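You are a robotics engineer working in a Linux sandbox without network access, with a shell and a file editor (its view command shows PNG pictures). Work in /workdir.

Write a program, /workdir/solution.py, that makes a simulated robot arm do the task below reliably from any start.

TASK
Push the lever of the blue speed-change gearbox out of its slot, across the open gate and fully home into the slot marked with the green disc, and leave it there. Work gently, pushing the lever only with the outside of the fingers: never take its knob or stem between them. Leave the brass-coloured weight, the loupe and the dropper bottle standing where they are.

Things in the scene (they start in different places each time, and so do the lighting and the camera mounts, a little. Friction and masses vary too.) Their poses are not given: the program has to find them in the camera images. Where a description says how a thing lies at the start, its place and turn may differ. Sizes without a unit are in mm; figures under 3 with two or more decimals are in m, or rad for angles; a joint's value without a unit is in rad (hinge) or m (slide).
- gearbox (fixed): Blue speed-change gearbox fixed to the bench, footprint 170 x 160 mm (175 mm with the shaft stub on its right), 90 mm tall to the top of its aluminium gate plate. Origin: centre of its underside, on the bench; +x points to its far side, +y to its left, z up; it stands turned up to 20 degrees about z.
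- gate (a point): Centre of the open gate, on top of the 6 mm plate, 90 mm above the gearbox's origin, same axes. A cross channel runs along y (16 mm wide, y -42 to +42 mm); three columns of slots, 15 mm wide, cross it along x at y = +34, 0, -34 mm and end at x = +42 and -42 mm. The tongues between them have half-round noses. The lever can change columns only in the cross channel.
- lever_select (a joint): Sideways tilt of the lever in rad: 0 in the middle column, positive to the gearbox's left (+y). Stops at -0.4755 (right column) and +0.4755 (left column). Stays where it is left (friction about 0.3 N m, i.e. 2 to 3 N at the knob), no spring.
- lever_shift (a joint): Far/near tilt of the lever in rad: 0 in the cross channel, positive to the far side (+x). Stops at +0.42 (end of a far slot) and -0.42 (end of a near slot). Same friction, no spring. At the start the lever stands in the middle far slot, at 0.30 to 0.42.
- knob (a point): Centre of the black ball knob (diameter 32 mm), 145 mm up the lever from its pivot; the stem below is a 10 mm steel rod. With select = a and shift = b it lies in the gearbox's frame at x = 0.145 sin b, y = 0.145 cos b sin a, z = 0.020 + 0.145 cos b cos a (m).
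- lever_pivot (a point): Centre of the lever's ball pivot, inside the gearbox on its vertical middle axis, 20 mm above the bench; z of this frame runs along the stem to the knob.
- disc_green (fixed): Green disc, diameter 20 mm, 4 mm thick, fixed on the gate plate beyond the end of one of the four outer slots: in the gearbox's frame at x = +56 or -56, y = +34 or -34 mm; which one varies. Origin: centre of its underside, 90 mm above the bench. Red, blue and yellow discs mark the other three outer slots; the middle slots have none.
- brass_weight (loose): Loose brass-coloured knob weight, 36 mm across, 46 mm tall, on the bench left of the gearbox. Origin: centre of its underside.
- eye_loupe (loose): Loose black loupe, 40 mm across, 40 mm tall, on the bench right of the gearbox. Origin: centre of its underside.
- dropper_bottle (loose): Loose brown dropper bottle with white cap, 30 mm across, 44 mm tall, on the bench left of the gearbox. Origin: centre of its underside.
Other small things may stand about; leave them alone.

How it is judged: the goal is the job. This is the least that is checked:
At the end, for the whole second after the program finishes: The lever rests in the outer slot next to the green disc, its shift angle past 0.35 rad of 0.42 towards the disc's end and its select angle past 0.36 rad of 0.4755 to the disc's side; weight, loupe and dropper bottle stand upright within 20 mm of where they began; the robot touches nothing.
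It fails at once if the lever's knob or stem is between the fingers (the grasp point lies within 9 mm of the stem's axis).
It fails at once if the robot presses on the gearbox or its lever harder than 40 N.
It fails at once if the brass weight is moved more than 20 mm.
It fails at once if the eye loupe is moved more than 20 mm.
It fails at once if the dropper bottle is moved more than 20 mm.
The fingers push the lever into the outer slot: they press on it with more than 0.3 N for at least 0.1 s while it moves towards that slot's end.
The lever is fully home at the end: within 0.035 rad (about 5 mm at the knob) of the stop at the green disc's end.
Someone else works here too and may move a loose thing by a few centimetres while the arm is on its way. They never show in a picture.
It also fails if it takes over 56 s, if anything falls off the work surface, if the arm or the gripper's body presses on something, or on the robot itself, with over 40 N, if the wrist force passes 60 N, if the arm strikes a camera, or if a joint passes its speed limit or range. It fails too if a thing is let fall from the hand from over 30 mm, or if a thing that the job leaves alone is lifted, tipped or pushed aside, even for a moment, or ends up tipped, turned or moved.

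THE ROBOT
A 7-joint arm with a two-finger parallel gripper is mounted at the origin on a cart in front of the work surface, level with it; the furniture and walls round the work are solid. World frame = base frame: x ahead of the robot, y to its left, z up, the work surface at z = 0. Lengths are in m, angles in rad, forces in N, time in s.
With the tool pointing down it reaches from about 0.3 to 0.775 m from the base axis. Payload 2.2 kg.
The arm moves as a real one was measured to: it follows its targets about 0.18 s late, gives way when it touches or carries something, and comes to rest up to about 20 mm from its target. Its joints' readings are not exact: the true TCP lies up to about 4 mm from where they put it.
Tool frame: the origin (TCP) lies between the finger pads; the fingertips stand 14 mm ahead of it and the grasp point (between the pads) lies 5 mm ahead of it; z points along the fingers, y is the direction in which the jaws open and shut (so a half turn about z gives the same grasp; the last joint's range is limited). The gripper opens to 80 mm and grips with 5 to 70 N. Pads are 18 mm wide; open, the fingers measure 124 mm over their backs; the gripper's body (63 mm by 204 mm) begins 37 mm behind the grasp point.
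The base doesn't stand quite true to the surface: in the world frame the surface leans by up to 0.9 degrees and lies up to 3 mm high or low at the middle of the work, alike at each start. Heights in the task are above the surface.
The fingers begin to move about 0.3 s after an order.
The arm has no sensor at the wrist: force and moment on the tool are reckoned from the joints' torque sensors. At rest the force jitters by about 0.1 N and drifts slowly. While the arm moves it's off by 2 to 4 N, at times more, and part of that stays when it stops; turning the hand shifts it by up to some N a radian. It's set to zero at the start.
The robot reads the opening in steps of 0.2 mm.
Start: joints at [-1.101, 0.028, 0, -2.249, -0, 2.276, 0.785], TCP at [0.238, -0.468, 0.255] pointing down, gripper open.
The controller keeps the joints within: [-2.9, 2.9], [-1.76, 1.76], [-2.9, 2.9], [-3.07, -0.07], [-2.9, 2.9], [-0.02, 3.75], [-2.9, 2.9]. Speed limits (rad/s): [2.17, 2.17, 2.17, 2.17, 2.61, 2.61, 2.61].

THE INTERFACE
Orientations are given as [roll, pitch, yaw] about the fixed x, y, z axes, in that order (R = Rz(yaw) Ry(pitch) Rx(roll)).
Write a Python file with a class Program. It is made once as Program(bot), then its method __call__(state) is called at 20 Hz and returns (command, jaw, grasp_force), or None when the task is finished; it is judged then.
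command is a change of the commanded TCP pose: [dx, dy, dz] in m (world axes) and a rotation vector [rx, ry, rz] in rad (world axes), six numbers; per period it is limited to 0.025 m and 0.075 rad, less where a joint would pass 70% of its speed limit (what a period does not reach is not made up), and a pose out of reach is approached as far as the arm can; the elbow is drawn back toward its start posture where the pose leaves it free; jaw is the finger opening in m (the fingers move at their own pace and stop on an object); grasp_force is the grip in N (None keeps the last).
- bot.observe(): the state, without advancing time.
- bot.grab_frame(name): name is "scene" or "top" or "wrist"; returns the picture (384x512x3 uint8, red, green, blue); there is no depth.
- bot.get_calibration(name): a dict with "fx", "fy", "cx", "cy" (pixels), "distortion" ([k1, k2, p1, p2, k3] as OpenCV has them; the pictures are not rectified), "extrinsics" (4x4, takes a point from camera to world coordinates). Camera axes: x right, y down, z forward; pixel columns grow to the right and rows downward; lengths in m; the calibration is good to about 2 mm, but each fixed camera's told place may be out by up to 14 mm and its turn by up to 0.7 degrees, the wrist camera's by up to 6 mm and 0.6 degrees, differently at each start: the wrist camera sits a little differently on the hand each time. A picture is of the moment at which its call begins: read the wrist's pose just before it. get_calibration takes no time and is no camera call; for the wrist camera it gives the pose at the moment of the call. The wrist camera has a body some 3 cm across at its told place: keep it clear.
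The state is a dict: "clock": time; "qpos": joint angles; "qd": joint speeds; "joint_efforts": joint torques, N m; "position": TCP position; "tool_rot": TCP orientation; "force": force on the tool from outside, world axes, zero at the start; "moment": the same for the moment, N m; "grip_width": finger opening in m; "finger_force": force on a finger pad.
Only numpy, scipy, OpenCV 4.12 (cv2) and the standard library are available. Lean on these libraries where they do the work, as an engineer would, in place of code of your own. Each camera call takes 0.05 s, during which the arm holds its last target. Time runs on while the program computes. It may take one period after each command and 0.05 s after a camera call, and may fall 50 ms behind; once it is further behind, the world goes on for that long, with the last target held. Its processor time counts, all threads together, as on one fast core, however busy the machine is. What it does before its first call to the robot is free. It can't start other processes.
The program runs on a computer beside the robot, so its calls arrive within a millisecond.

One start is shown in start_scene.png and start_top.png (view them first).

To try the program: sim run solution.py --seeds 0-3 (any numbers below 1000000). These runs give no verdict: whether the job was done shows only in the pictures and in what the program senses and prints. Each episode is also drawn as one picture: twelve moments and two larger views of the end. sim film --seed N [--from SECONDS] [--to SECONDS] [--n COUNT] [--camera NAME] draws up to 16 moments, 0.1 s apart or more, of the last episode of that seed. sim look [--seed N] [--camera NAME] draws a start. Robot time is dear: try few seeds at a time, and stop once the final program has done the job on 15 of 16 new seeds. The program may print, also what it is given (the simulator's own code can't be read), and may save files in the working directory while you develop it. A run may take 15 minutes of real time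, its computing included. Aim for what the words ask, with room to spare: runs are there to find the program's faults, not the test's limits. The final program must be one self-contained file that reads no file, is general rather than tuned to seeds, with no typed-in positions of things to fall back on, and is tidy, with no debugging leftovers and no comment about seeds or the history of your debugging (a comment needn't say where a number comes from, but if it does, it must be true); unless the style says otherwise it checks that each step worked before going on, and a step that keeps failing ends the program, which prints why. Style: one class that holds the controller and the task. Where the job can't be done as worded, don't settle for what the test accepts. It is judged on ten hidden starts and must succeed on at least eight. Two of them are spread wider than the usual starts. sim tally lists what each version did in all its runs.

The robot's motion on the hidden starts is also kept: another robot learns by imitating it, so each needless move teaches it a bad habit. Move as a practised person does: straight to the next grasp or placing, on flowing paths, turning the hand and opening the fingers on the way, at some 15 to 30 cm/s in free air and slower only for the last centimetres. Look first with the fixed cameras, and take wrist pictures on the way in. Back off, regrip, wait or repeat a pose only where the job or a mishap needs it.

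View /workdir/start_scene.png

View /workdir/start_top.png

```bash
cd /workdir; ls -la; sim --help; sim run --help; sim look --help; sim film --help; python3 -V; nproc
```

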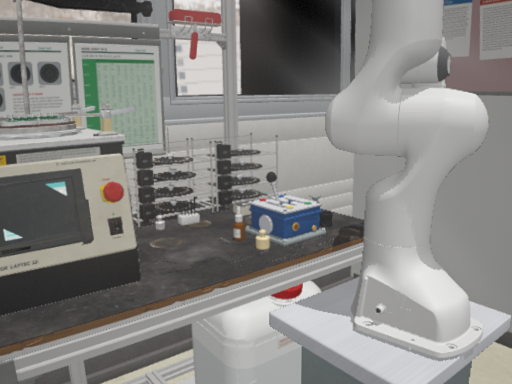

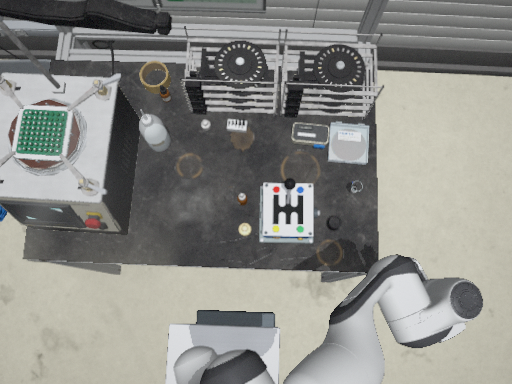

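```text
total 560
drwxr-xr-x  3 agent agent   4096 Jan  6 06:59 .
drwxr-xr-x 23 root  root    4096 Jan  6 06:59 ..
drwxr-xr-x  2 agent agent   4096 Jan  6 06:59 pics
-rw-r--r--  1 agent agent 254378 Jan  1  1970 start_scene.png
-rw-r--r--  1 agent agent 302826 Jan  1  1970 start_top.png
usage: sim [-h] {run,look,film,tally} ...

positional arguments:
  {run,look,film,tally}

options:
  -h, --help            show this help message and exit
usage: sim run [-h] [--seeds SEEDS] [--film] program

positional arguments:
  program

options:
  -h, --help     show this help message and exit
  --seeds SEEDS
  --film
usage: sim look [-h] [--seed SEED] [--camera CAMERA]

options:
  -h, --help       show this help message and exit
  --seed SEED
  --camera CAMERA
usage: sim film [-h] [--seed SEED] [--from START] [--to STOP] [--n N]
                [--camera CAMERA]

options:
  -h, --help       show this help message and exit
  --seed SEED
  --from START
  --to STOP
  --n N
  --camera CAMERA
Python 3.13.15
4
```

```bash
cd /workdir; mkdir -p d; cat > probe.py <<'E'
import numpy as np, cv2, pickle, time, os
class Program:
    def __init__(s,bot):
        s.bot=bot
    def __call__(s,st):
        b=s.bot; out={'st':st}
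        for n in ('scene','top','wrist'):
            out[n]=(b.get_calibration(n),b.grab_frame(n))
        k=len([f for f in os.listdir('d') if f.startswith('p')])
        pickle.dump(out,open('d/p%d_%d.pkl'%(k,time.time_ns()%100000),'wb'))
        np.set_printoptions(precision=4,suppress=True)
        print(st)
        for n in ('scene','top','wrist'): print(n,out[n][0])
        return None
E
sim run probe.py --seeds 0-1; ls d pics; sim look --seed 2 --camera top
```

```text
seed 0: ran (1.45 s)
  peaks (forces smoothed over 0.04 s; joint_speed as a share of its limit): {'wrist_N': 0.06, 'joint_speed': 0.0}
  printed:
    {'clock': 0.0, 'qpos': array([-1.1011,  0.0278,  0.0001, -2.2524, -0.    ,  2.2766,  0.7854]), 'qd': array([-0.0024, -0.0012, -0.002 , -0.001 ,  0.0008,  0.004 ,  0.0003]), 'joint_efforts': array([  0.1638, -29.4504,   0.1885,  21.4744,   0.4743,   2.4339,
             0.0296]), 'position': array([ 0.237 , -0.4669,  0.2531]), 'tool_rot': array([-3.1416,  0.0036, -1.101 ]), 'force': array([0., 0., 0.]), 'moment': array([-0.0024, -0.0016, -0.0037]), 'finger_force': 0.0, 'grip_width': 0.08058499999999999}
    scene {'fx': 437.3041583245851, 'fy': 437.3041583245851, 'cx': 252.82563382843486, 'cy': 188.09411995542501, 'distortion': array([-0.1093,  0.    ,  0.    ,  0.    ,  0.    ]), 'extrinsics': array([[-0.5981, -0.1734,  0.7824, -0.4251],
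           [-0.801 ,  0.159 , -0.5771,  0.5779],
           [-0.0243, -0.9719, -0.234 ,  0.3831],
           [ 0.    ,  0.    ,  0.    ,  1.    ]])}
    top {'fx': 482.85182673063497, 'fy': 482.85182673063497, 'cx': 256.85752267741134, 'cy': 192.96850272569435, 'distortion': array([-0.0648,  0.    ,  0.    ,  0.    ,  0.    ]), 'extrinsics': array([[-0.0098, -0.9781,  0.2079,  0.2652],
           [-0.9999,  0.009 , -0.0048, -0.0581],
           [ 0.0028, -0.2079, -0.9781,  1.4029],
           [ 0.    ,  0.    ,  0.    ,  1.    ]])}
    wrist {'fx': 397.48617585089306, 'fy': 397.48617585089306, 'cx': 258.4381445648496, 'cy': 190.1641125548243, 'distortion': array([-0.1267,  0.    ,  0.    ,  0.    ,  0.    ]), 'extrinsics': array([[-0.8914, -0.4218, -0.1658,  0.2564],
           [-0.4532,  0.8302,  0.3246, -0.5457],
           [ 0.0007,  0.3645, -0.9312,  0.3311],
           [ 0.    ,  0.    ,  0.    ,  1.    ]])}
seed 1: ran (1.45 s)
  peaks (forces smoothed over 0.04 s; joint_speed as a share of its limit): {'wrist_N': 0.06, 'joint_speed': 0.0}
  printed:
    {'clock': 0.0, 'qpos': array([-1.1011,  0.0278,  0.0001, -2.2524,  0.    ,  2.2766,  0.7854]), 'qd': array([-0.002 , -0.0003,  0.0025,  0.0011,  0.0011,  0.0022,  0.0009]), 'joint_efforts': array([  0.1644, -29.4462,   0.1905,  21.4793,   0.478 ,   2.4355,
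             0.0295]), 'position': array([ 0.237 , -0.4669,  0.2531]), 'tool_rot': array([-3.1416,  0.0036, -1.101 ]), 'force': array([0., 0., 0.]), 'moment': array([ 0.0036, -0.0083,  0.0024]), 'finger_force': 0.0, 'grip_width': 0.08058499999999999}
    scene {'fx': 437.3041583245851, 'fy': 437.3041583245851, 'cx': 252.82563382843486, 'cy': 188.09411995542501, 'distortion': array([-0.1093,  0.    ,  0.    ,  0.    ,  0.    ]), 'extrinsics': array([[-0.5715, -0.1889,  0.7985, -0.4055],
           [-0.8206,  0.1361, -0.5551,  0.5986],
           [-0.0038, -0.9725, -0.2328,  0.378 ],
           [ 0.    ,  0.    ,  0.    ,  1.    ]])}
    top {'fx': 482.85182673063497, 'fy': 482.85182673063497, 'cx': 256.85752267741134, 'cy': 192.96850272569435, 'distortion': array([-0.0648,  0.    ,  0.    ,  0.    ,  0.    ]), 'extrinsics': array([[-0.0187, -0.9826,  0.1846,  0.2551],
           [-0.9998,  0.0183, -0.0038, -0.0658],
           [ 0.0003, -0.1846, -0.9828,  1.3922],
           [ 0.    ,  0.    ,  0.    ,  1.    ]])}
    wrist {'fx': 397.48617585089306, 'fy': 397.48617585089306, 'cx': 258.4381445648496, 'cy': 190.1641125548243, 'distortion': array([-0.1267,  0.    ,  0.    ,  0.    ,  0.    ]), 'extrinsics': array([[-0.8914, -0.4218, -0.1658,  0.2564],
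           [-0.4532,  0.8302,  0.3246, -0.5457],
           [ 0.0007,  0.3645, -0.9312,  0.331 ],
           [ 0.    ,  0.    ,  0.    ,  1.    ]])}
2 run
d:
p0_37325.pkl
p1_52325.pkl

pics:
picture: /workdir/pics/look_1.png
```

```bash
cd /workdir; for s in 3 4 5 6 7 8 9 10 11 12 13; do sim look --seed $s --camera top; done; sim look --seed 2 --camera wrist; ls pics; python3 -c "
import cv2,glob,pickle,numpy as np
print(cv2.imread('pics/look_1.png').shape)
r=[]
for f in sorted(glob.glob('d/p*')):
    d=pickle.load(open(f,'rb'))
    r.append(np.hstack([d[n][1] for n in ('scene','top','wrist')]))
cv2.imwrite('v.png',np.vstack(r)[:,:,::-1])
"
```

View /workdir/v.png

```text
picture: /workdir/pics/look_2.png
picture: /workdir/pics/look_3.png
picture: /workdir/pics/look_4.png
picture: /workdir/pics/look_5.png
picture: /workdir/pics/look_6.png
picture: /workdir/pics/look_7.png
picture: /workdir/pics/look_8.png
picture: /workdir/pics/look_9.png
picture: /workdir/pics/look_10.png
picture: /workdir/pics/look_11.png
picture: /workdir/pics/look_12.png
picture: /workdir/pics/look_13.png
look_1.png
look_10.png
look_11.png
look_12.png
look_13.png
look_2.png
look_3.png
look_4.png
look_5.png
look_6.png
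look_7.png
look_8.png
look_9.png
(384, 512, 3)
```

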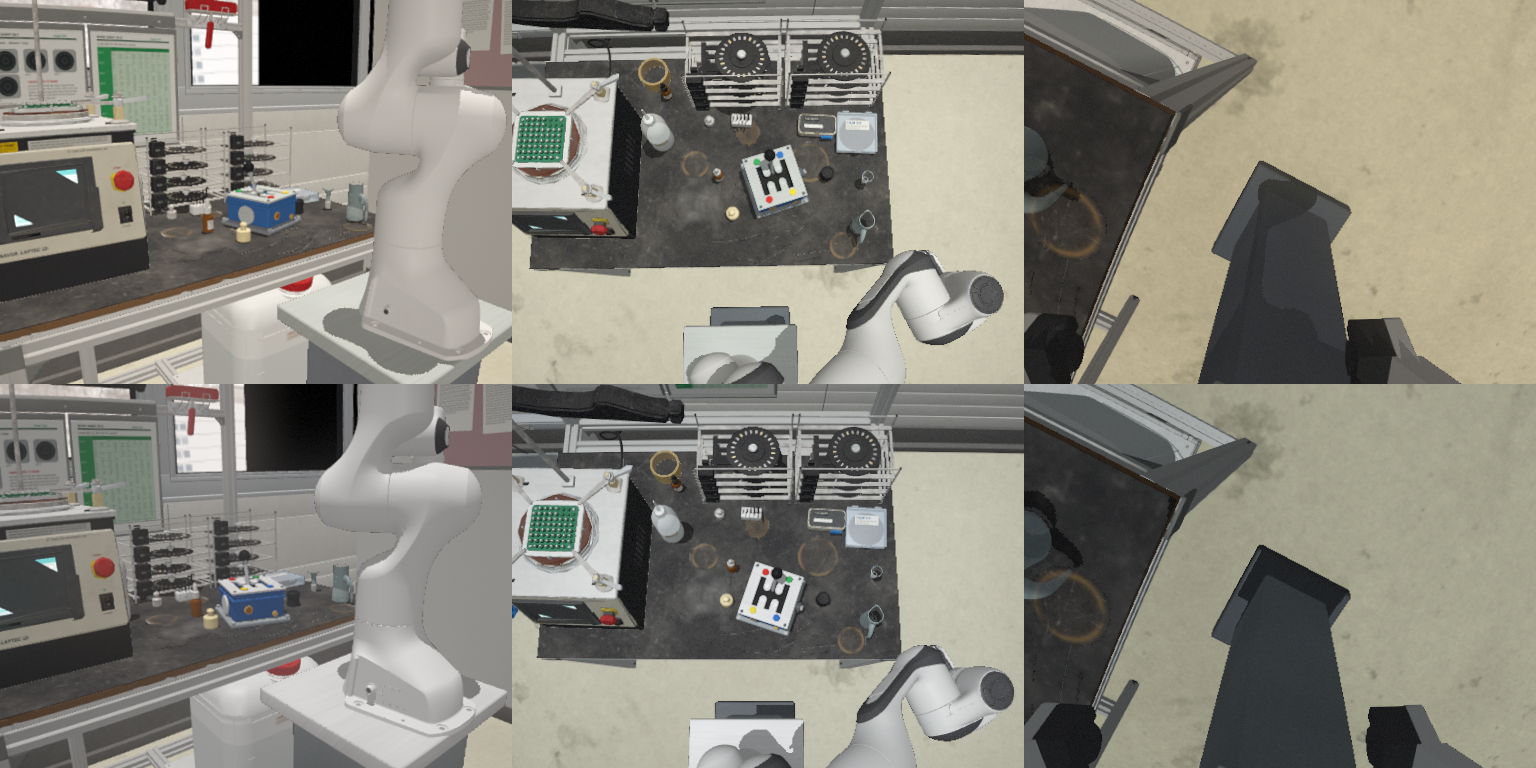

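```bash
cd /workdir; python3 -c "
import cv2,numpy as np
ims=[cv2.resize(cv2.imread('pics/look_%d.png'%i)[100:290,190:390],None,fx=2,fy=2,interpolation=cv2.INTER_CUBIC) for i in range(1,13)]
cv2.imwrite('v.png',np.vstack([np.hstack(ims[i*4:i*4+4]) for i in range(3)]))
"
```

View /workdir/v.png

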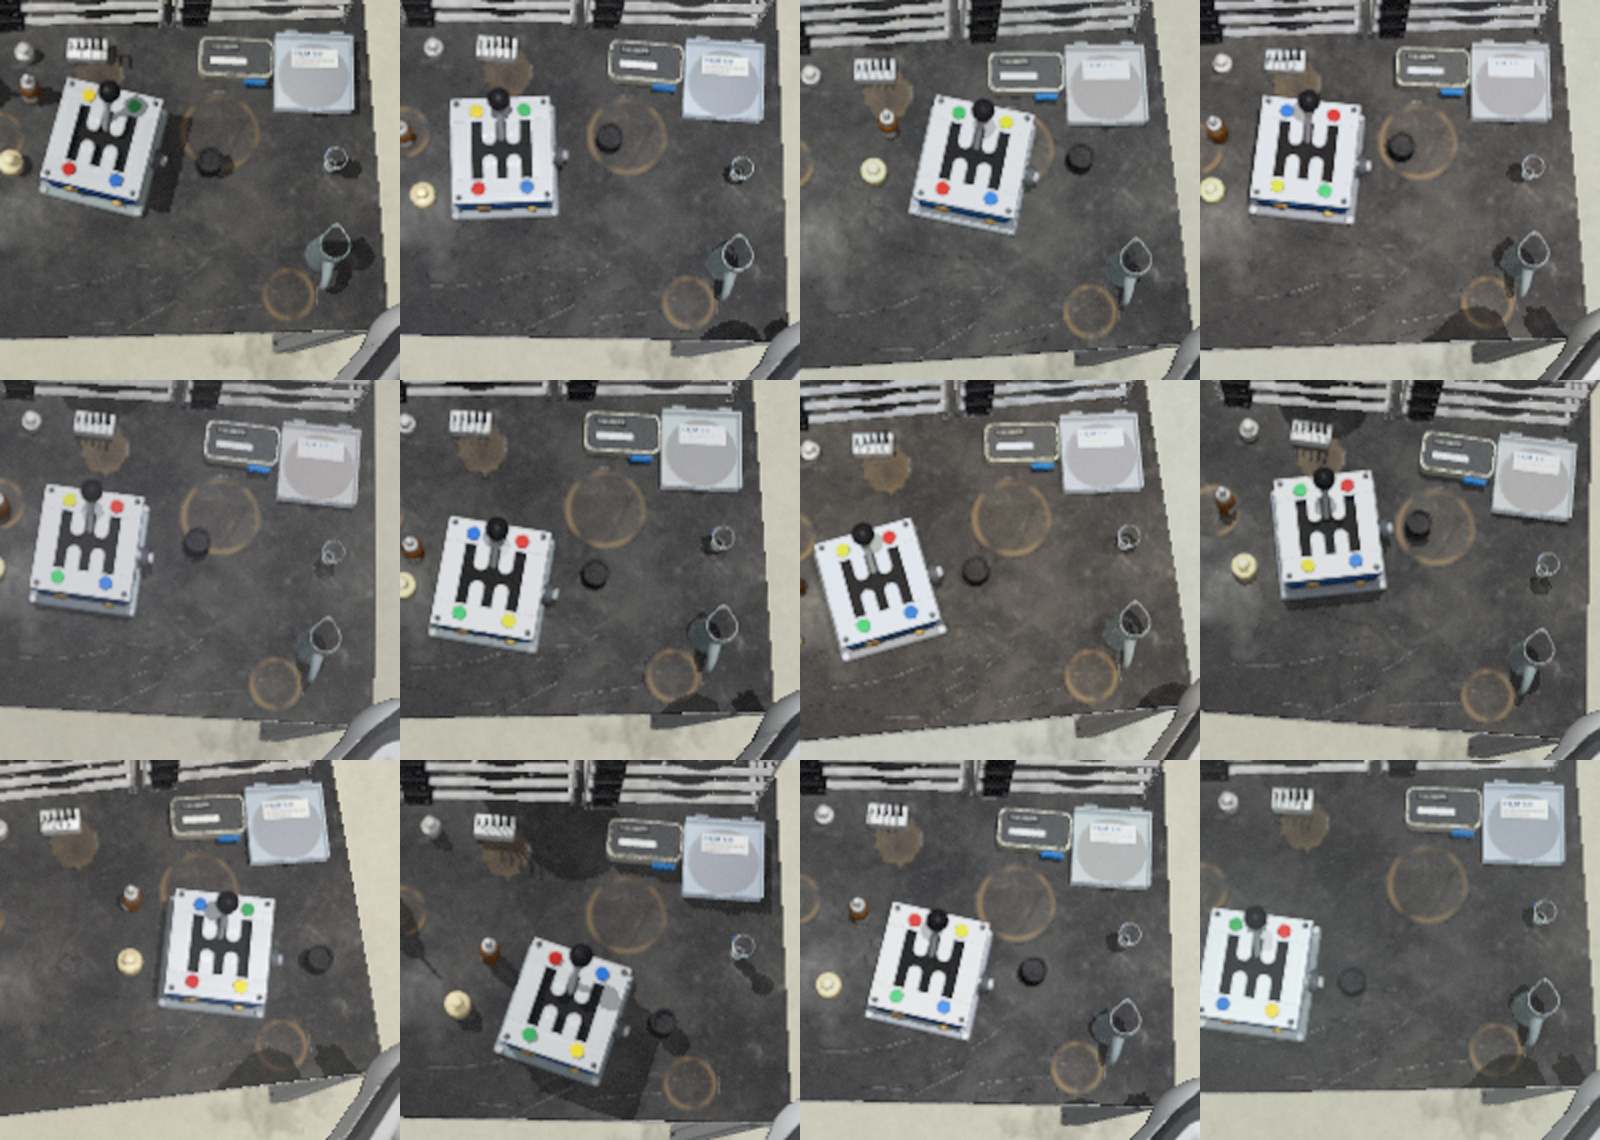

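```bash
cd /workdir; cat > t1.py <<'E'
import cv2,glob,pickle,numpy as np
def ray(c,uv):
    K=np.array([[c['fx'],0,c['cx']],[0,c['fy'],c['cy']],[0,0,1]])
    n=cv2.undistortPoints(np.array(uv,float).reshape(-1,1,2),K,c['distortion']).reshape(-1,2)
    return c['extrinsics'][:3,3],np.c_[n,np.ones(len(n))]@c['extrinsics'][:3,:3].T
def proj(c,P):
    K=np.array([[c['fx'],0,c['cx']],[0,c['fy'],c['cy']],[0,0,1]])
    T=np.linalg.inv(c['extrinsics'])
    return cv2.projectPoints(np.array(P,float),cv2.Rodrigues(T[:3,:3])[0],T[:3,3],K,c['distortion'])[0].reshape(-1,2)
d=pickle.load(open(sorted(glob.glob('d/p*'))[0],'rb'))
out=[]
for n,box in (('top',(150,10,400,270)),('scene',(130,100,380,360))):
    c,im=d[n]; im=cv2.resize(im[:,:,::-1],None,fx=3,fy=3,interpolation=cv2.INTER_CUBIC)
    for z,col in((0,(0,255,0)),(.2,(0,0,255))):
      for x in (.4,.6,.8):
        for y in np.arange(-.4,.21,.1):
            p=proj(c,[[x,y,z]])[0]*3+1
            cv2.circle(im,tuple(int(v) for v in p),3,col,-1)
    out.append(im[box[1]*3:box[3]*3,box[0]*3:box[2]*3])
cv2.imwrite('v.png',np.hstack(out))
E
python3 t1.py
```

View /workdir/v.png

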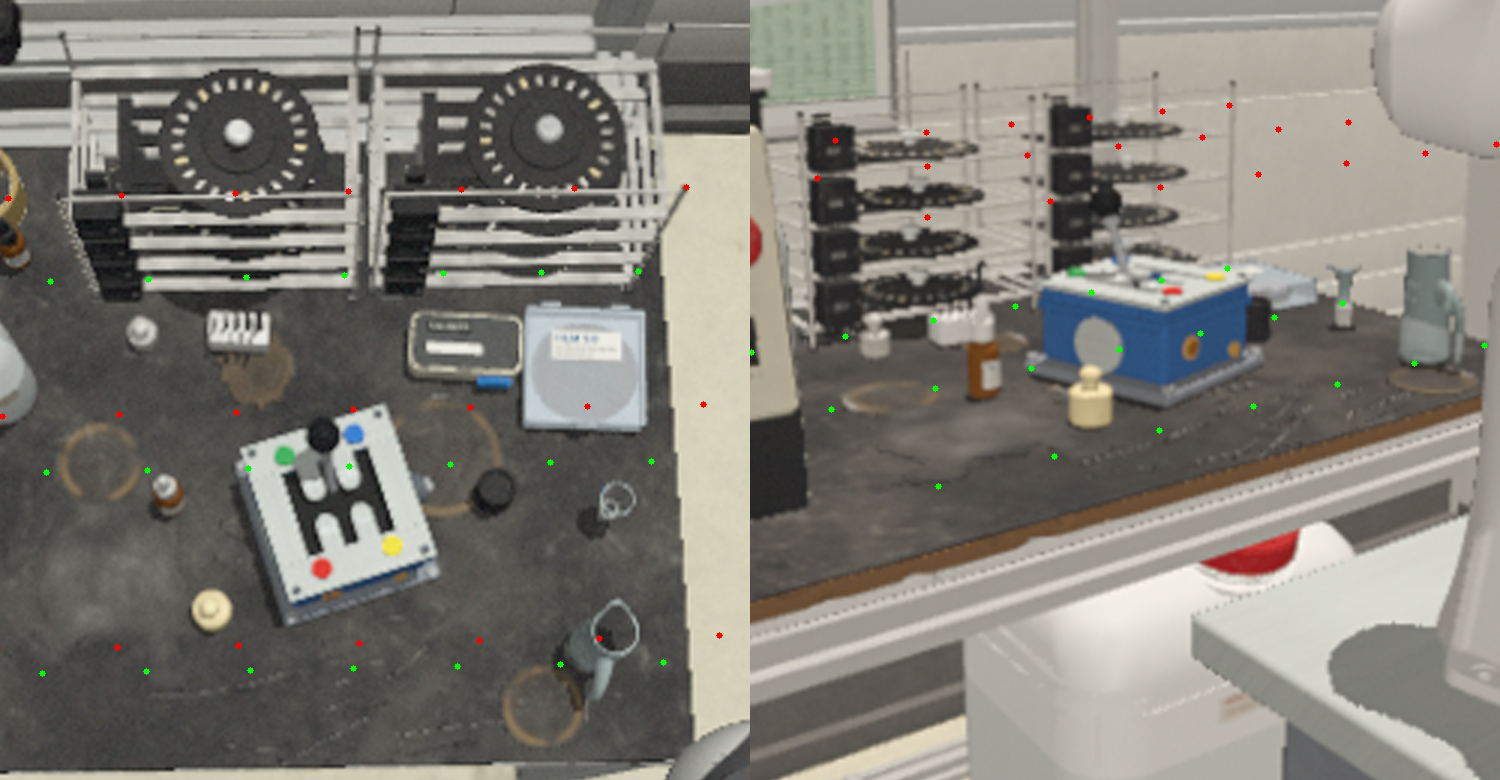

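```bash
cd /workdir; mkdir -p looks; for s in $(seq 0 59); do f=$(sim look --seed $s --camera top | awk '{print $2}'); mv $f looks/top_$s.png; done
cat > t2.py <<'E'
from t1 import *
c,ref=d['top']
sift=cv2.SIFT_create()
m=np.zeros((384,512),np.uint8); m[55:270,125:385]=255; m[135:225,195:325]=0; m[:106,170:]=0
k0,d0=sift.detectAndCompute(cv2.resize(cv2.cvtColor(ref,cv2.COLOR_RGB2GRAY),None,fx=2,fy=2),cv2.resize(m,None,fx=2,fy=2))
R=[]
for s in range(60):
    im=cv2.imread('looks/top_%d.png'%s)
    k,dd=sift.detectAndCompute(cv2.resize(cv2.cvtColor(im,cv2.COLOR_BGR2GRAY),None,fx=2,fy=2),None)
    ms=[a for a,b in cv2.BFMatcher().knnMatch(d0,dd,2) if a.distance<.8*b.distance]
    H,inl=cv2.estimateAffine2D(np.float32([k[a.trainIdx].pt for a in ms])/2,np.float32([k0[a.queryIdx].pt for a in ms])/2,ransacReprojThreshold=1.5)
    w=cv2.warpAffine(im,H,(512,384))
    hsv=cv2.cvtColor(w,cv2.COLOR_BGR2HSV)
    mk=((hsv[...,2]>150)&(hsv[...,1]<60)).astype(np.uint8); mk[:125]=0; mk[262:]=0; mk[:,:190]=0; mk[:,370:]=0
    mk=cv2.morphologyEx(mk,cv2.MORPH_CLOSE,np.ones((3,3)))
    cs=max(cv2.findContours(mk,cv2.RETR_EXTERNAL,cv2.CHAIN_APPROX_NONE)[0],key=lambda c:cv2.contourArea(cv2.convexHull(c)))
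    (u,v),sz,a=cv2.minAreaRect(cs)
    o,r=ray(c,[u,v]); p=o+r[0]*(.09-o[2])/r[0,2]
    R.append(p); print(s,inl.sum(),p[:2].round(3),np.round(sz),round((a+45)%90-45))
R=np.array(R);print(np.sort(R[:,0]).round(3),np.sort(R[:,1]).round(3))
for uv in ([150+130/3,10+298/3],[150+410/3,10+293/3],[150+500/3,10+287/3]):
    o,r=ray(c,uv);print(o+r[0]*(-o[2])/r[0,2])
E
python3 t2.py
```

```text
0 58 [ 0.468 -0.049] [54. 61.] 17
1 228 [ 0.535 -0.086] [60. 53.] -18
2 43 [ 0.568 -0.016] [54. 61.] 13
3 68 [ 0.553 -0.008] [61. 54.] -4
4 66 [ 0.568 -0.125] [54. 61.] 14
5 63 [ 0.565 -0.024] [54. 61.] 7
6 53 [ 0.528 -0.   ] [55. 60.] 4
7 66 [ 0.482 -0.025] [54. 60.] 9
8 66 [0.501 0.012] [61. 54.] -12
9 46 [ 0.564 -0.03 ] [61. 53.] -11
10 54 [ 0.494 -0.198] [54. 61.] 12
11 45 [ 0.446 -0.095] [53. 62.] 18
12 72 [ 0.485 -0.061] [55. 61.] 11
13 56 [0.464 0.049] [55. 61.] 7
14 60 [ 0.529 -0.025] [62. 54.] -14
15 48 [ 0.457 -0.066] [55. 61.] 16
16 81 [ 0.589 -0.005] [54. 60.] 5
17 62 [ 0.456 -0.162] [55. 61.] 3
18 42 [0.499 0.048] [43. 63.] 14
19 60 [0.457 0.069] [44. 60.] 16
20 36 [ 0.487 -0.059] [50. 42.] -2
21 62 [ 0.534 -0.113] [53. 61.] 14
22 59 [ 0.443 -0.064] [61. 55.] -7
23 54 [ 0.505 -0.119] [52. 54.] 13
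24 63 [ 0.461 -0.143] [60. 55.] -1
25 54 [ 0.56  -0.086] [53. 60.] 3
26 53 [ 0.45  -0.211] [61. 57.] -9
27 62 [ 0.493 -0.19 ] [54. 60.] 6
28 73 [ 0.47  -0.033] [56. 61.] 18
29 63 [ 0.55  -0.122] [53. 61.] 8
30 51 [ 0.519 -0.123] [62. 53.] -6
31 46 [ 0.543 -0.155] [62. 54.] 0
32 54 [0.527 0.048] [45. 61.] 7
33 52 [ 0.488 -0.093] [54. 60.] 9
34 79 [ 0.533 -0.004] [60. 54.] -6
35 55 [ 0.444 -0.169] [60. 57.] -18
36 58 [ 0.471 -0.052] [54. 61.] 2
37 62 [ 0.529 -0.143] [61. 56.] -9
38 40 [ 0.451 -0.157] [63. 55.] -7
39 61 [0.485 0.016] [56. 61.] 7
40 58 [ 0.509 -0.069] [55. 62.] 15
41 60 [0.529 0.062] [54. 50.] -13
42 50 [ 0.532 -0.079] [61. 54.] -8
43 74 [ 0.489 -0.047] [54. 60.] 13
44 76 [ 0.481 -0.037] [61. 53.] -20
45 55 [ 0.558 -0.125] [54. 54.] -13
46 64 [ 0.493 -0.125] [62. 55.] -5
47 49 [ 0.499 -0.127] [54. 61.] 14
48 75 [ 0.528 -0.095] [61. 54.] -9
49 63 [ 0.432 -0.12 ] [61. 55.] -6
50 47 [ 0.509 -0.013] [60. 54.] -19
51 58 [ 0.467 -0.038] [54. 61.] 9
52 48 [ 0.545 -0.081] [54. 61.] 18
53 62 [0.526 0.062] [60. 44.] -6
54 62 [ 0.582 -0.002] [61. 54.] -3
55 67 [0.52  0.059] [39. 61.] 10
56 72 [ 0.559 -0.147] [61. 54.] -10
57 50 [ 0.555 -0.136] [54. 62.] 5
58 59 [ 0.477 -0.012] [55. 60.] 9
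59 74 [ 0.439 -0.054] [54. 61.] 4
[0.432 0.439 0.443 0.444 0.446 0.45  0.451 0.456 0.457 0.457 0.461 0.464
 0.467 0.468 0.47  0.471 0.477 0.481 0.482 0.485 0.485 0.487 0.488 0.489
 0.493 0.493 0.494 0.499 0.499 0.501 0.505 0.509 0.509 0.519 0.52  0.526
 0.527 0.528 0.528 0.529 0.529 0.529 0.532 0.533 0.534 0.535 0.543 0.545
 0.55  0.553 0.555 0.558 0.559 0.56  0.564 0.565 0.568 0.568 0.582 0.589] [-0.211 -0.198 -0.19  -0.169 -0.162 -0.157 -0.155 -0.147 -0.143 -0.143
 -0.136 -0.127 -0.125 -0.125 -0.125 -0.123 -0.122 -0.12  -0.119 -0.113
 -0.095 -0.095 -0.093 -0.086 -0.086 -0.081 -0.079 -0.069 -0.066 -0.064
 -0.061 -0.059 -0.054 -0.052 -0.049 -0.047 -0.038 -0.037 -0.033 -0.03
 -0.025 -0.025 -0.024 -0.016 -0.013 -0.012 -0.008 -0.005 -0.004 -0.002
 -0.     0.012  0.016  0.048  0.048  0.049  0.059  0.062  0.062  0.069]
[ 7.78945168e-01  1.17247992e-01 -2.22044605e-16]
[ 0.77878727 -0.16669687  0.        ]
[ 0.78373293 -0.25836401  0.        ]
```

```bash
cd /workdir; rm -f d/e*; cat > explore.py <<'E'
import numpy as np, cv2, pickle, time, os
from scipy.spatial.transform import Rotation as Rot
def proj(c,P):
    T=c['extrinsics']; p=(np.asarray(P,float)-T[:3,3])@T[:3,:3]; n=p[...,:2]/p[...,2:]
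    n=n*(1+c['distortion'][0]*(n**2).sum(-1,keepdims=True))
    return n*[c['fx'],c['fy']]+[c['cx'],c['cy']]
def find(c,im):
    S=.003; xs=np.arange(.3,.8,S); ys=np.arange(-.45,.45,S)
    X,Y=np.meshgrid(xs,ys,indexing='ij')
    uv=proj(c,np.dstack([X,Y,X*0+.09])).astype(np.float32)
    w=cv2.remap(im.min(2),uv,None,cv2.INTER_LINEAR)
    g=np.arange(-24,25)*S; U,V=np.meshgrid(g,g,indexing='ij'); best=(-1,)
    for t in np.radians(np.arange(-32,33,2)):
        x=abs(U*np.cos(t)+V*np.sin(t)); y=abs(-U*np.sin(t)+V*np.cos(t))
        dark=((x<.008)&(y<.042))|((x<.042)&((y<.0075)|(abs(y-.034)<.0075)))|(np.hypot(x-.056,y-.034)<.01)|(x>.08)|(y>.07)
        T=cv2.GaussianBlur((~dark).astype(np.uint8)*255,(0,0),.7)
        _,s,_,(j,i)=cv2.minMaxLoc(cv2.matchTemplate(w,T,cv2.TM_CCOEFF_NORMED))
        if s>best[0]: best=(s,xs[i+24],ys[j+24],t)
    return best
class Program:
    def __init__(s,bot):
        s.bot=bot; s.g=s.run(); s.log=[]; s.fr=[]
    def __call__(s,st):
        s.st=st
        r=next(s.g,None)
        if r is None: pickle.dump((s.log,s.fr),open('d/e_%d.pkl'%(s.gx*1000),'wb'))
        return r
    def snap(s,n='wrist'):
        st=s.bot.observe(); c=s.bot.get_calibration(n); s.fr.append((n,st,c,s.bot.grab_frame(n))); return c,s.fr[-1][3]
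    def move(s,p,R,T,jaw,every=0):
        p0=s.p.copy(); R0=s.R; rv=(R*R0.inv()).as_rotvec(); n=int(T*20)
        for i in range(1,n+1):
            u=i/n; u=u*u*(3-2*u); q=p0+(p-p0)*u; Q=Rot.from_rotvec(rv*u)*R0
            cmd=np.r_[q-s.p,(Q*s.R.inv()).as_rotvec()]; s.p=q; s.R=Q
            if every and i%every==0: s.snap()
            s.log.append((s.st,s.p.copy(),s.R.as_euler('xyz')))
            yield cmd,jaw,10
    def run(s):
        s.snap('scene'); s.snap()
        sc,gx,gy,t=find(*s.snap('top')); s.gx=gx; print(sc,gx,gy,np.degrees(t))
        s.p=s.st['position'].copy(); s.R=Rot.from_euler('xyz',s.st['tool_rot'])
        R=Rot.from_euler('xyz',[np.pi,0,t-np.pi/2])
        yield from s.move(np.array([gx,gy-.03,.25]),R,2.5,0,8)
        yield from s.move(s.p,R,.8,0,8); s.snap('scene'); s.snap('top')
        yield from s.move(np.array([gx+.03,gy-.01,.22]),R,.6,0)
        yield from s.move(s.p,R,.8,0,8)
        yield from s.move(np.array([gx+.03,gy-.01,.22]),R,1.2,.08,6)
E
sim run explore.py --seeds 16; ls d pics | tail -30
```

```text
seed 16: ran (8.15 s)
  peaks (forces smoothed over 0.04 s; joint_speed as a share of its limit): {'wrist_N': 1.39, 'joint_speed': 0.38}
  printed:
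    0.824009895324707 0.6030000000000002 -0.029999999999999638 -6.000000000000001
seed 16 drawn, picture: /workdir/pics/film_3_16.png
1 run
d:
e_603.pkl
p0_37325.pkl
p1_52325.pkl

pics:
film_3_16.png
look_1.png
look_10.png
look_11.png
look_12.png
look_13.png
look_2.png
look_3.png
look_4.png
look_5.png
look_6.png
look_7.png
look_8.png
look_9.png
```

```bash
cd /workdir; python3 -c "
import cv2,pickle,numpy as np
np.set_printoptions(precision=4,suppress=True,linewidth=160)
log,fr=pickle.load(open('d/e_603.pkl','rb'))
W=[f[3] for f in fr if f[0]=='wrist'];print(len(W))
W=[W[i] for i in (0,2,3,4,5,6,8,10,14)]
cv2.imwrite('v.png',np.vstack([np.hstack(W[i*3:i*3+3]) for i in range(3)])[:,:,::-1])
for st,p,r in log[::3]: print(round(st['clock'],2),p,(st['position']-p)*1000,(st['tool_rot']-r+np.pi)%(2*np.pi)-np.pi,st['force'].round(1),round(st['grip_width'],4))
"
```

View /workdir/v.png

View /workdir/pics/film_3_16.png

```text
15
0.0 [ 0.2375 -0.4664  0.2531] [-0.4333 -0.4817  0.0037] [0.     0.     0.0007] [0. 0. 0.] 0.0806
0.3 [ 0.2437 -0.4595  0.2531] [-6.6518 -7.3947  0.0579] [0.     0.0001 0.0104] [ 0.1 -0.1  0. ] 0.0806
0.45 [ 0.2565 -0.4452  0.253 ] [-18.3399 -20.4539  -0.459 ] [0.0001 0.0016 0.0327] [-0.4 -1.2  0.3] 0.0806
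0.65 [ 0.2751 -0.4246  0.2528] [-23.8878 -30.4497  -3.859 ] [-0.0001  0.01    0.0499] [-1.4 -0.2  0.5] 0.0647
0.8 [ 0.2984 -0.3987  0.2526] [-31.972  -43.1544  -5.9009] [-0.001   0.0145  0.0668] [-2.1 -2.   0. ] 0.0499
0.95 [ 0.3255 -0.3685  0.2524] [-37.4038 -51.64    -6.285 ] [-0.0031  0.016   0.0785] [-2.  -2.4 -0.1] 0.035
1.15 [ 0.3554 -0.3353  0.2521] [-34.8407 -49.1227  -5.1334] [-0.0075  0.0139  0.0855] [-2.7 -1.  -0.4] 0.0148
1.3 [ 0.3872 -0.2999  0.2518] [-43.8492 -57.873   -4.4667] [-0.0112  0.0116  0.0947] [-3.3 -3.2  0.5] 0.0016
1.5 [ 0.42   -0.2634  0.2516] [-35.9376 -47.7922  -4.3164] [-0.0152  0.0069  0.0846] [-2.7  0.1 -0.4] 0.0005
1.65 [ 0.4528 -0.227   0.2513] [-44.4619 -52.4256  -3.9895] [-0.0158  0.003   0.0995] [-3.3 -3.7  1.2] 0.0005
1.8 [ 0.4846 -0.1916  0.251 ] [-53.3338 -53.8017  -3.0025] [-0.0136 -0.0026  0.0978] [-2.5 -0.6 -0. ] 0.0005
2.0 [ 0.5146 -0.1583  0.2508] [-46.2568 -36.9222   0.1992] [-0.0014 -0.0056  0.0822] [-1.7 -0.3  0.6] 0.0005
2.15 [ 0.5416 -0.1282  0.2505] [-50.2358 -40.2366   0.6247] [ 0.0068 -0.0034  0.0823] [-2.  -1.4  1.8] 0.0005
2.3 [ 0.5649 -0.1023  0.2503] [-46.9504 -38.6539   0.0787] [ 0.0146 -0.0043  0.0747] [-3.6 -1.6  0. ] 0.0005
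2.5 [ 0.5835 -0.0817  0.2502] [-34.8462 -24.7149  -1.9817] [0.0156 0.0001 0.0612] [-5.  -0.9 -0.4] 0.0005
2.65 [ 0.5963 -0.0674  0.2501] [-30.5482 -20.9849  -2.4408] [0.0142 0.0034 0.052 ] [-4.2 -2.4 -1.2] 0.0005
2.85 [ 0.6026 -0.0605  0.25  ] [-16.7902  -5.6636  -2.4681] [0.0129 0.0079 0.0323] [-2.8 -2.  -1. ] 0.0005
3.0 [ 0.603 -0.06   0.25 ] [-9.1774  1.674  -3.4262] [0.0111 0.0104 0.0227] [-1.8  0.3 -0.9] 0.0005
3.15 [ 0.603 -0.06   0.25 ] [-5.811   2.2559 -4.0894] [0.0101 0.0094 0.0182] [-1.6  0.4 -0.3] 0.0005
3.3 [ 0.603 -0.06   0.25 ] [-5.1189  0.4838 -4.2243] [0.0099 0.0058 0.0158] [-1.5  0.5 -0.6] 0.0005
3.5 [ 0.603 -0.06   0.25 ] [-4.8098 -0.3223 -4.3199] [0.0099 0.0015 0.0152] [-1.8  1.2 -0.5] 0.0005
3.65 [ 0.603 -0.06   0.25 ] [-4.671  -0.5288 -4.5202] [ 0.0097 -0.0016  0.0153] [-1.6  1.3 -0.5] 0.0005
3.85 [ 0.6036 -0.0596  0.2494] [-5.0968 -1.3376 -4.1983] [ 0.0094 -0.0059  0.0152] [-1.4  0.9  0.2] 0.0005
4.1 [ 0.6108 -0.0548  0.2422] [-12.1429  -6.3172   2.8436] [ 0.0093 -0.0088  0.0154] [-1.5  1.   0.1] 0.0005
4.25 [ 0.6217 -0.0475  0.2313] [-21.5203 -11.9087  12.4118] [ 0.0083 -0.0099  0.018 ] [-1.9 -0.4  0.5] 0.0005
4.4 [ 0.6308 -0.0415  0.2222] [-24.5764 -11.3648  14.9323] [ 0.0032 -0.0074  0.0192] [-3.3 -1.4  0.4] 0.0005
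4.55 [ 0.633 -0.04   0.22 ] [-18.0745  -4.3466   6.4115] [-0.0053 -0.003   0.0192] [-3.1 -2.1  0.2] 0.0005
4.7 [ 0.633 -0.04   0.22 ] [-11.116    0.5065  -2.6244] [-0.0119 -0.0008  0.0198] [-4.1 -2.8  0.7] 0.0005
4.85 [ 0.633 -0.04   0.22 ] [-8.1853  0.1451 -5.3175] [-0.0128 -0.0026  0.0193] [-4.  -2.   0.4] 0.0005
5.05 [ 0.633 -0.04   0.22 ] [-6.8562 -1.5241 -4.1757] [-0.0096 -0.0067  0.0175] [-4.4 -1.9 -0.3] 0.0005
5.2 [ 0.633 -0.04   0.22 ] [-6.6038 -1.776  -4.0511] [-0.0091 -0.0092  0.0175] [-4.4 -1.4 -0.2] 0.0005
5.35 [ 0.633 -0.04   0.22 ] [-6.5861 -1.9263 -4.2164] [-0.0093 -0.0121  0.0178] [-4.2 -1.4  0.2] 0.0005
5.55 [ 0.633 -0.04   0.22 ] [-6.5364 -1.9905 -4.3593] [-0.0094 -0.0144  0.0173] [-3.8 -1.6  0.4] 0.0005
5.7 [ 0.633 -0.04   0.22 ] [-6.4813 -2.0302 -4.425 ] [-0.0095 -0.0148  0.0156] [-3.7 -1.6  0.5] 0.0005
5.9 [ 0.633 -0.04   0.22 ] [-6.4134 -1.9543 -4.5029] [-0.0096 -0.0151  0.0137] [-3.7 -1.3  0.3] 0.0113
6.05 [ 0.633 -0.04   0.22 ] [-6.3731 -1.9297 -4.558 ] [-0.0097 -0.0153  0.0121] [-3.7 -1.3  0.3] 0.0261
6.25 [ 0.633 -0.04   0.22 ] [-6.3216 -1.8415 -4.6231] [-0.0098 -0.0156  0.0105] [-3.8 -1.4  0.4] 0.0461
6.4 [ 0.633 -0.04   0.22 ] [-6.2919 -1.8256 -4.67  ] [-0.0099 -0.0158  0.0091] [-4.  -1.4  0.5] 0.0611
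6.6 [ 0.633 -0.04   0.22 ] [-6.25   -1.756  -4.7206] [-0.01   -0.0161  0.0076] [-4.  -1.3  0.4] 0.0785
6.75 [ 0.633 -0.04   0.22 ] [-6.2233 -1.7394 -4.7528] [-0.01   -0.0162  0.0064] [-3.8 -1.5  0.3] 0.0799
```

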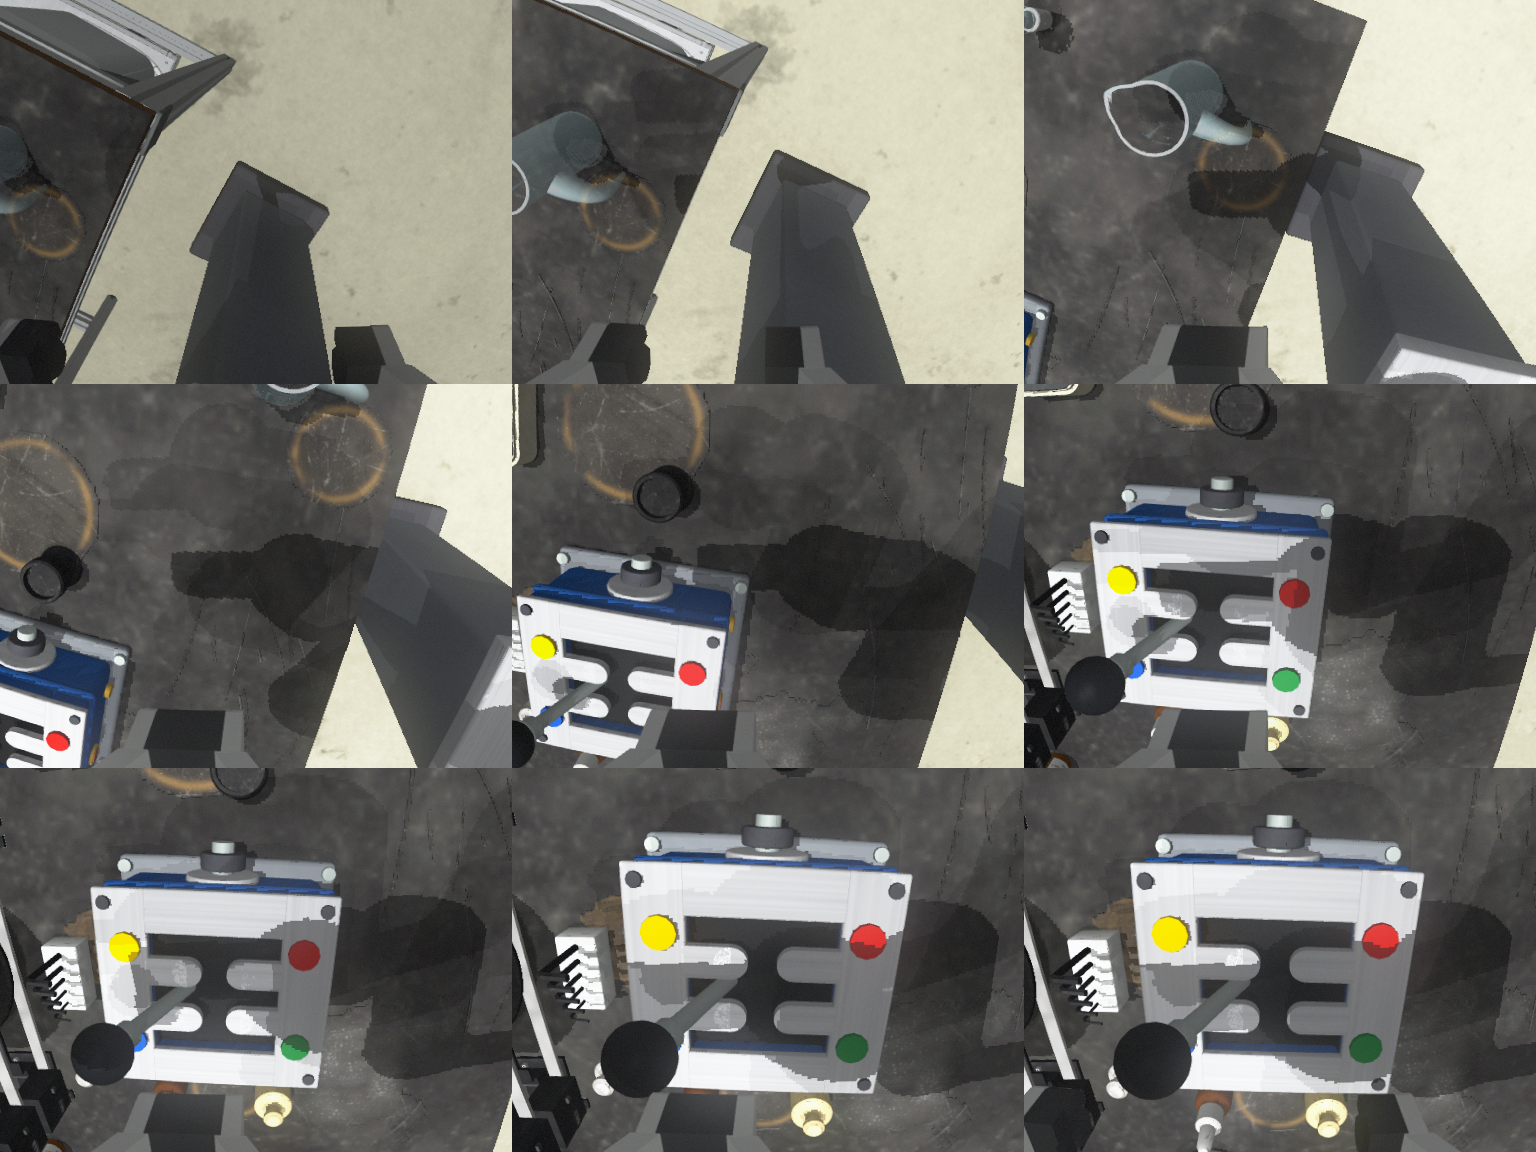

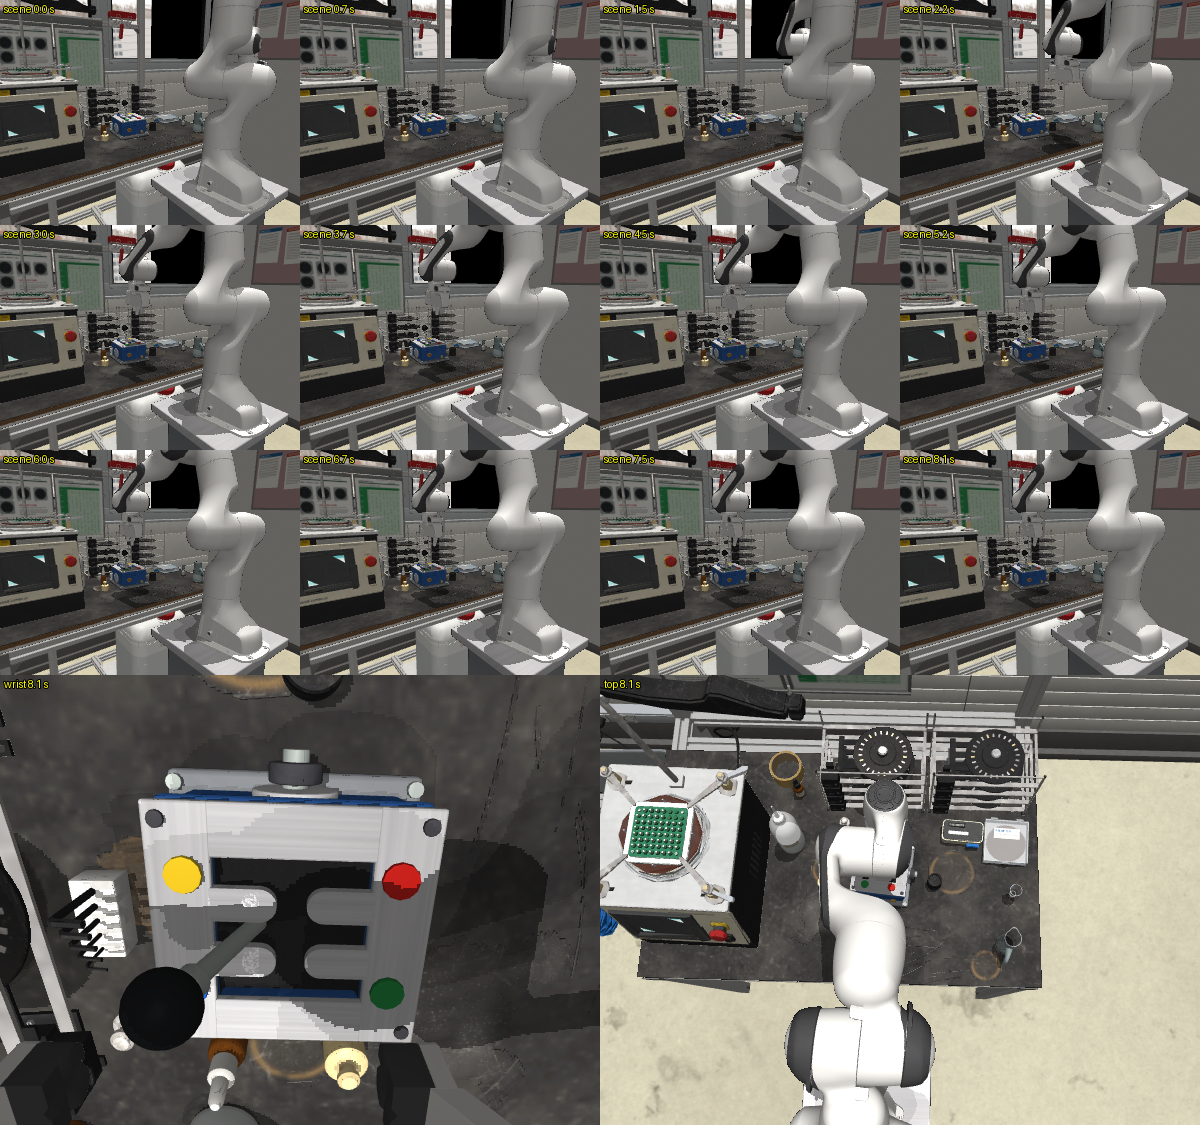

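```bash
cd /workdir; cat > t3.py <<'E'
import cv2,pickle,numpy as np,glob
from explore import *
np.set_printoptions(precision=4,suppress=True,linewidth=160)
log,fr=pickle.load(open('d/e_603.pkl','rb'))
W=[f for f in fr if f[0]=='wrist']
def tool(st):
    T=np.eye(4);T[:3,:3]=Rot.from_euler('xyz',st['tool_rot']).as_matrix();T[:3,3]=st['position'];return T
for i in (0,3,5,10): print(np.linalg.inv(tool(W[i][1]))@W[i][2]['extrinsics'])
rows=[]
items=[W[i][1:] for i in (0,2,3,6,10)]
for f in sorted(glob.glob('d/p*')):
    d=pickle.load(open(f,'rb')); items.append((d['st'],)+d['wrist'])
for st,c,im in items:
    c=dict(c); c['extrinsics']=np.linalg.inv(tool(st))@c['extrinsics']
    im=(255*(im/255.)**.6).astype(np.uint8)
    big=cv2.resize(im[300:,:,::-1],None,fx=3,fy=3,interpolation=cv2.INTER_CUBIC)
    for s in (-1,1):
        for z in (.014,0,-.004):
          for dy in (0,.01):
            p=(proj(c,[.009,s*(st['grip_width']/2+dy),z])-[0,300])*3+1
            cv2.circle(big,tuple(int(v) for v in p),2,(0,0,255),-1)
    rows.append(big)
cv2.imwrite('v.png',np.vstack(rows))
E
python3 t3.py
```

View /workdir/v.png

```text
[[ 0.0006 -0.9325 -0.3611  0.0788]
 [ 1.      0.0003  0.0009  0.0184]
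 [-0.0007 -0.3611  0.9325 -0.0782]
 [ 0.      0.      0.      1.    ]]
[[ 0.0006 -0.9325 -0.3611  0.0788]
 [ 1.      0.0003  0.0009  0.0184]
 [-0.0007 -0.3611  0.9325 -0.0782]
 [ 0.      0.      0.      1.    ]]
[[ 0.0006 -0.9325 -0.3611  0.0788]
 [ 1.      0.0003  0.0009  0.0184]
 [-0.0007 -0.3611  0.9325 -0.0782]
 [ 0.      0.      0.      1.    ]]
[[ 0.0006 -0.9325 -0.3611  0.0788]
 [ 1.      0.0003  0.0009  0.0184]
 [-0.0007 -0.3611  0.9325 -0.0782]
 [ 0.      0.      0.      1.    ]]
```

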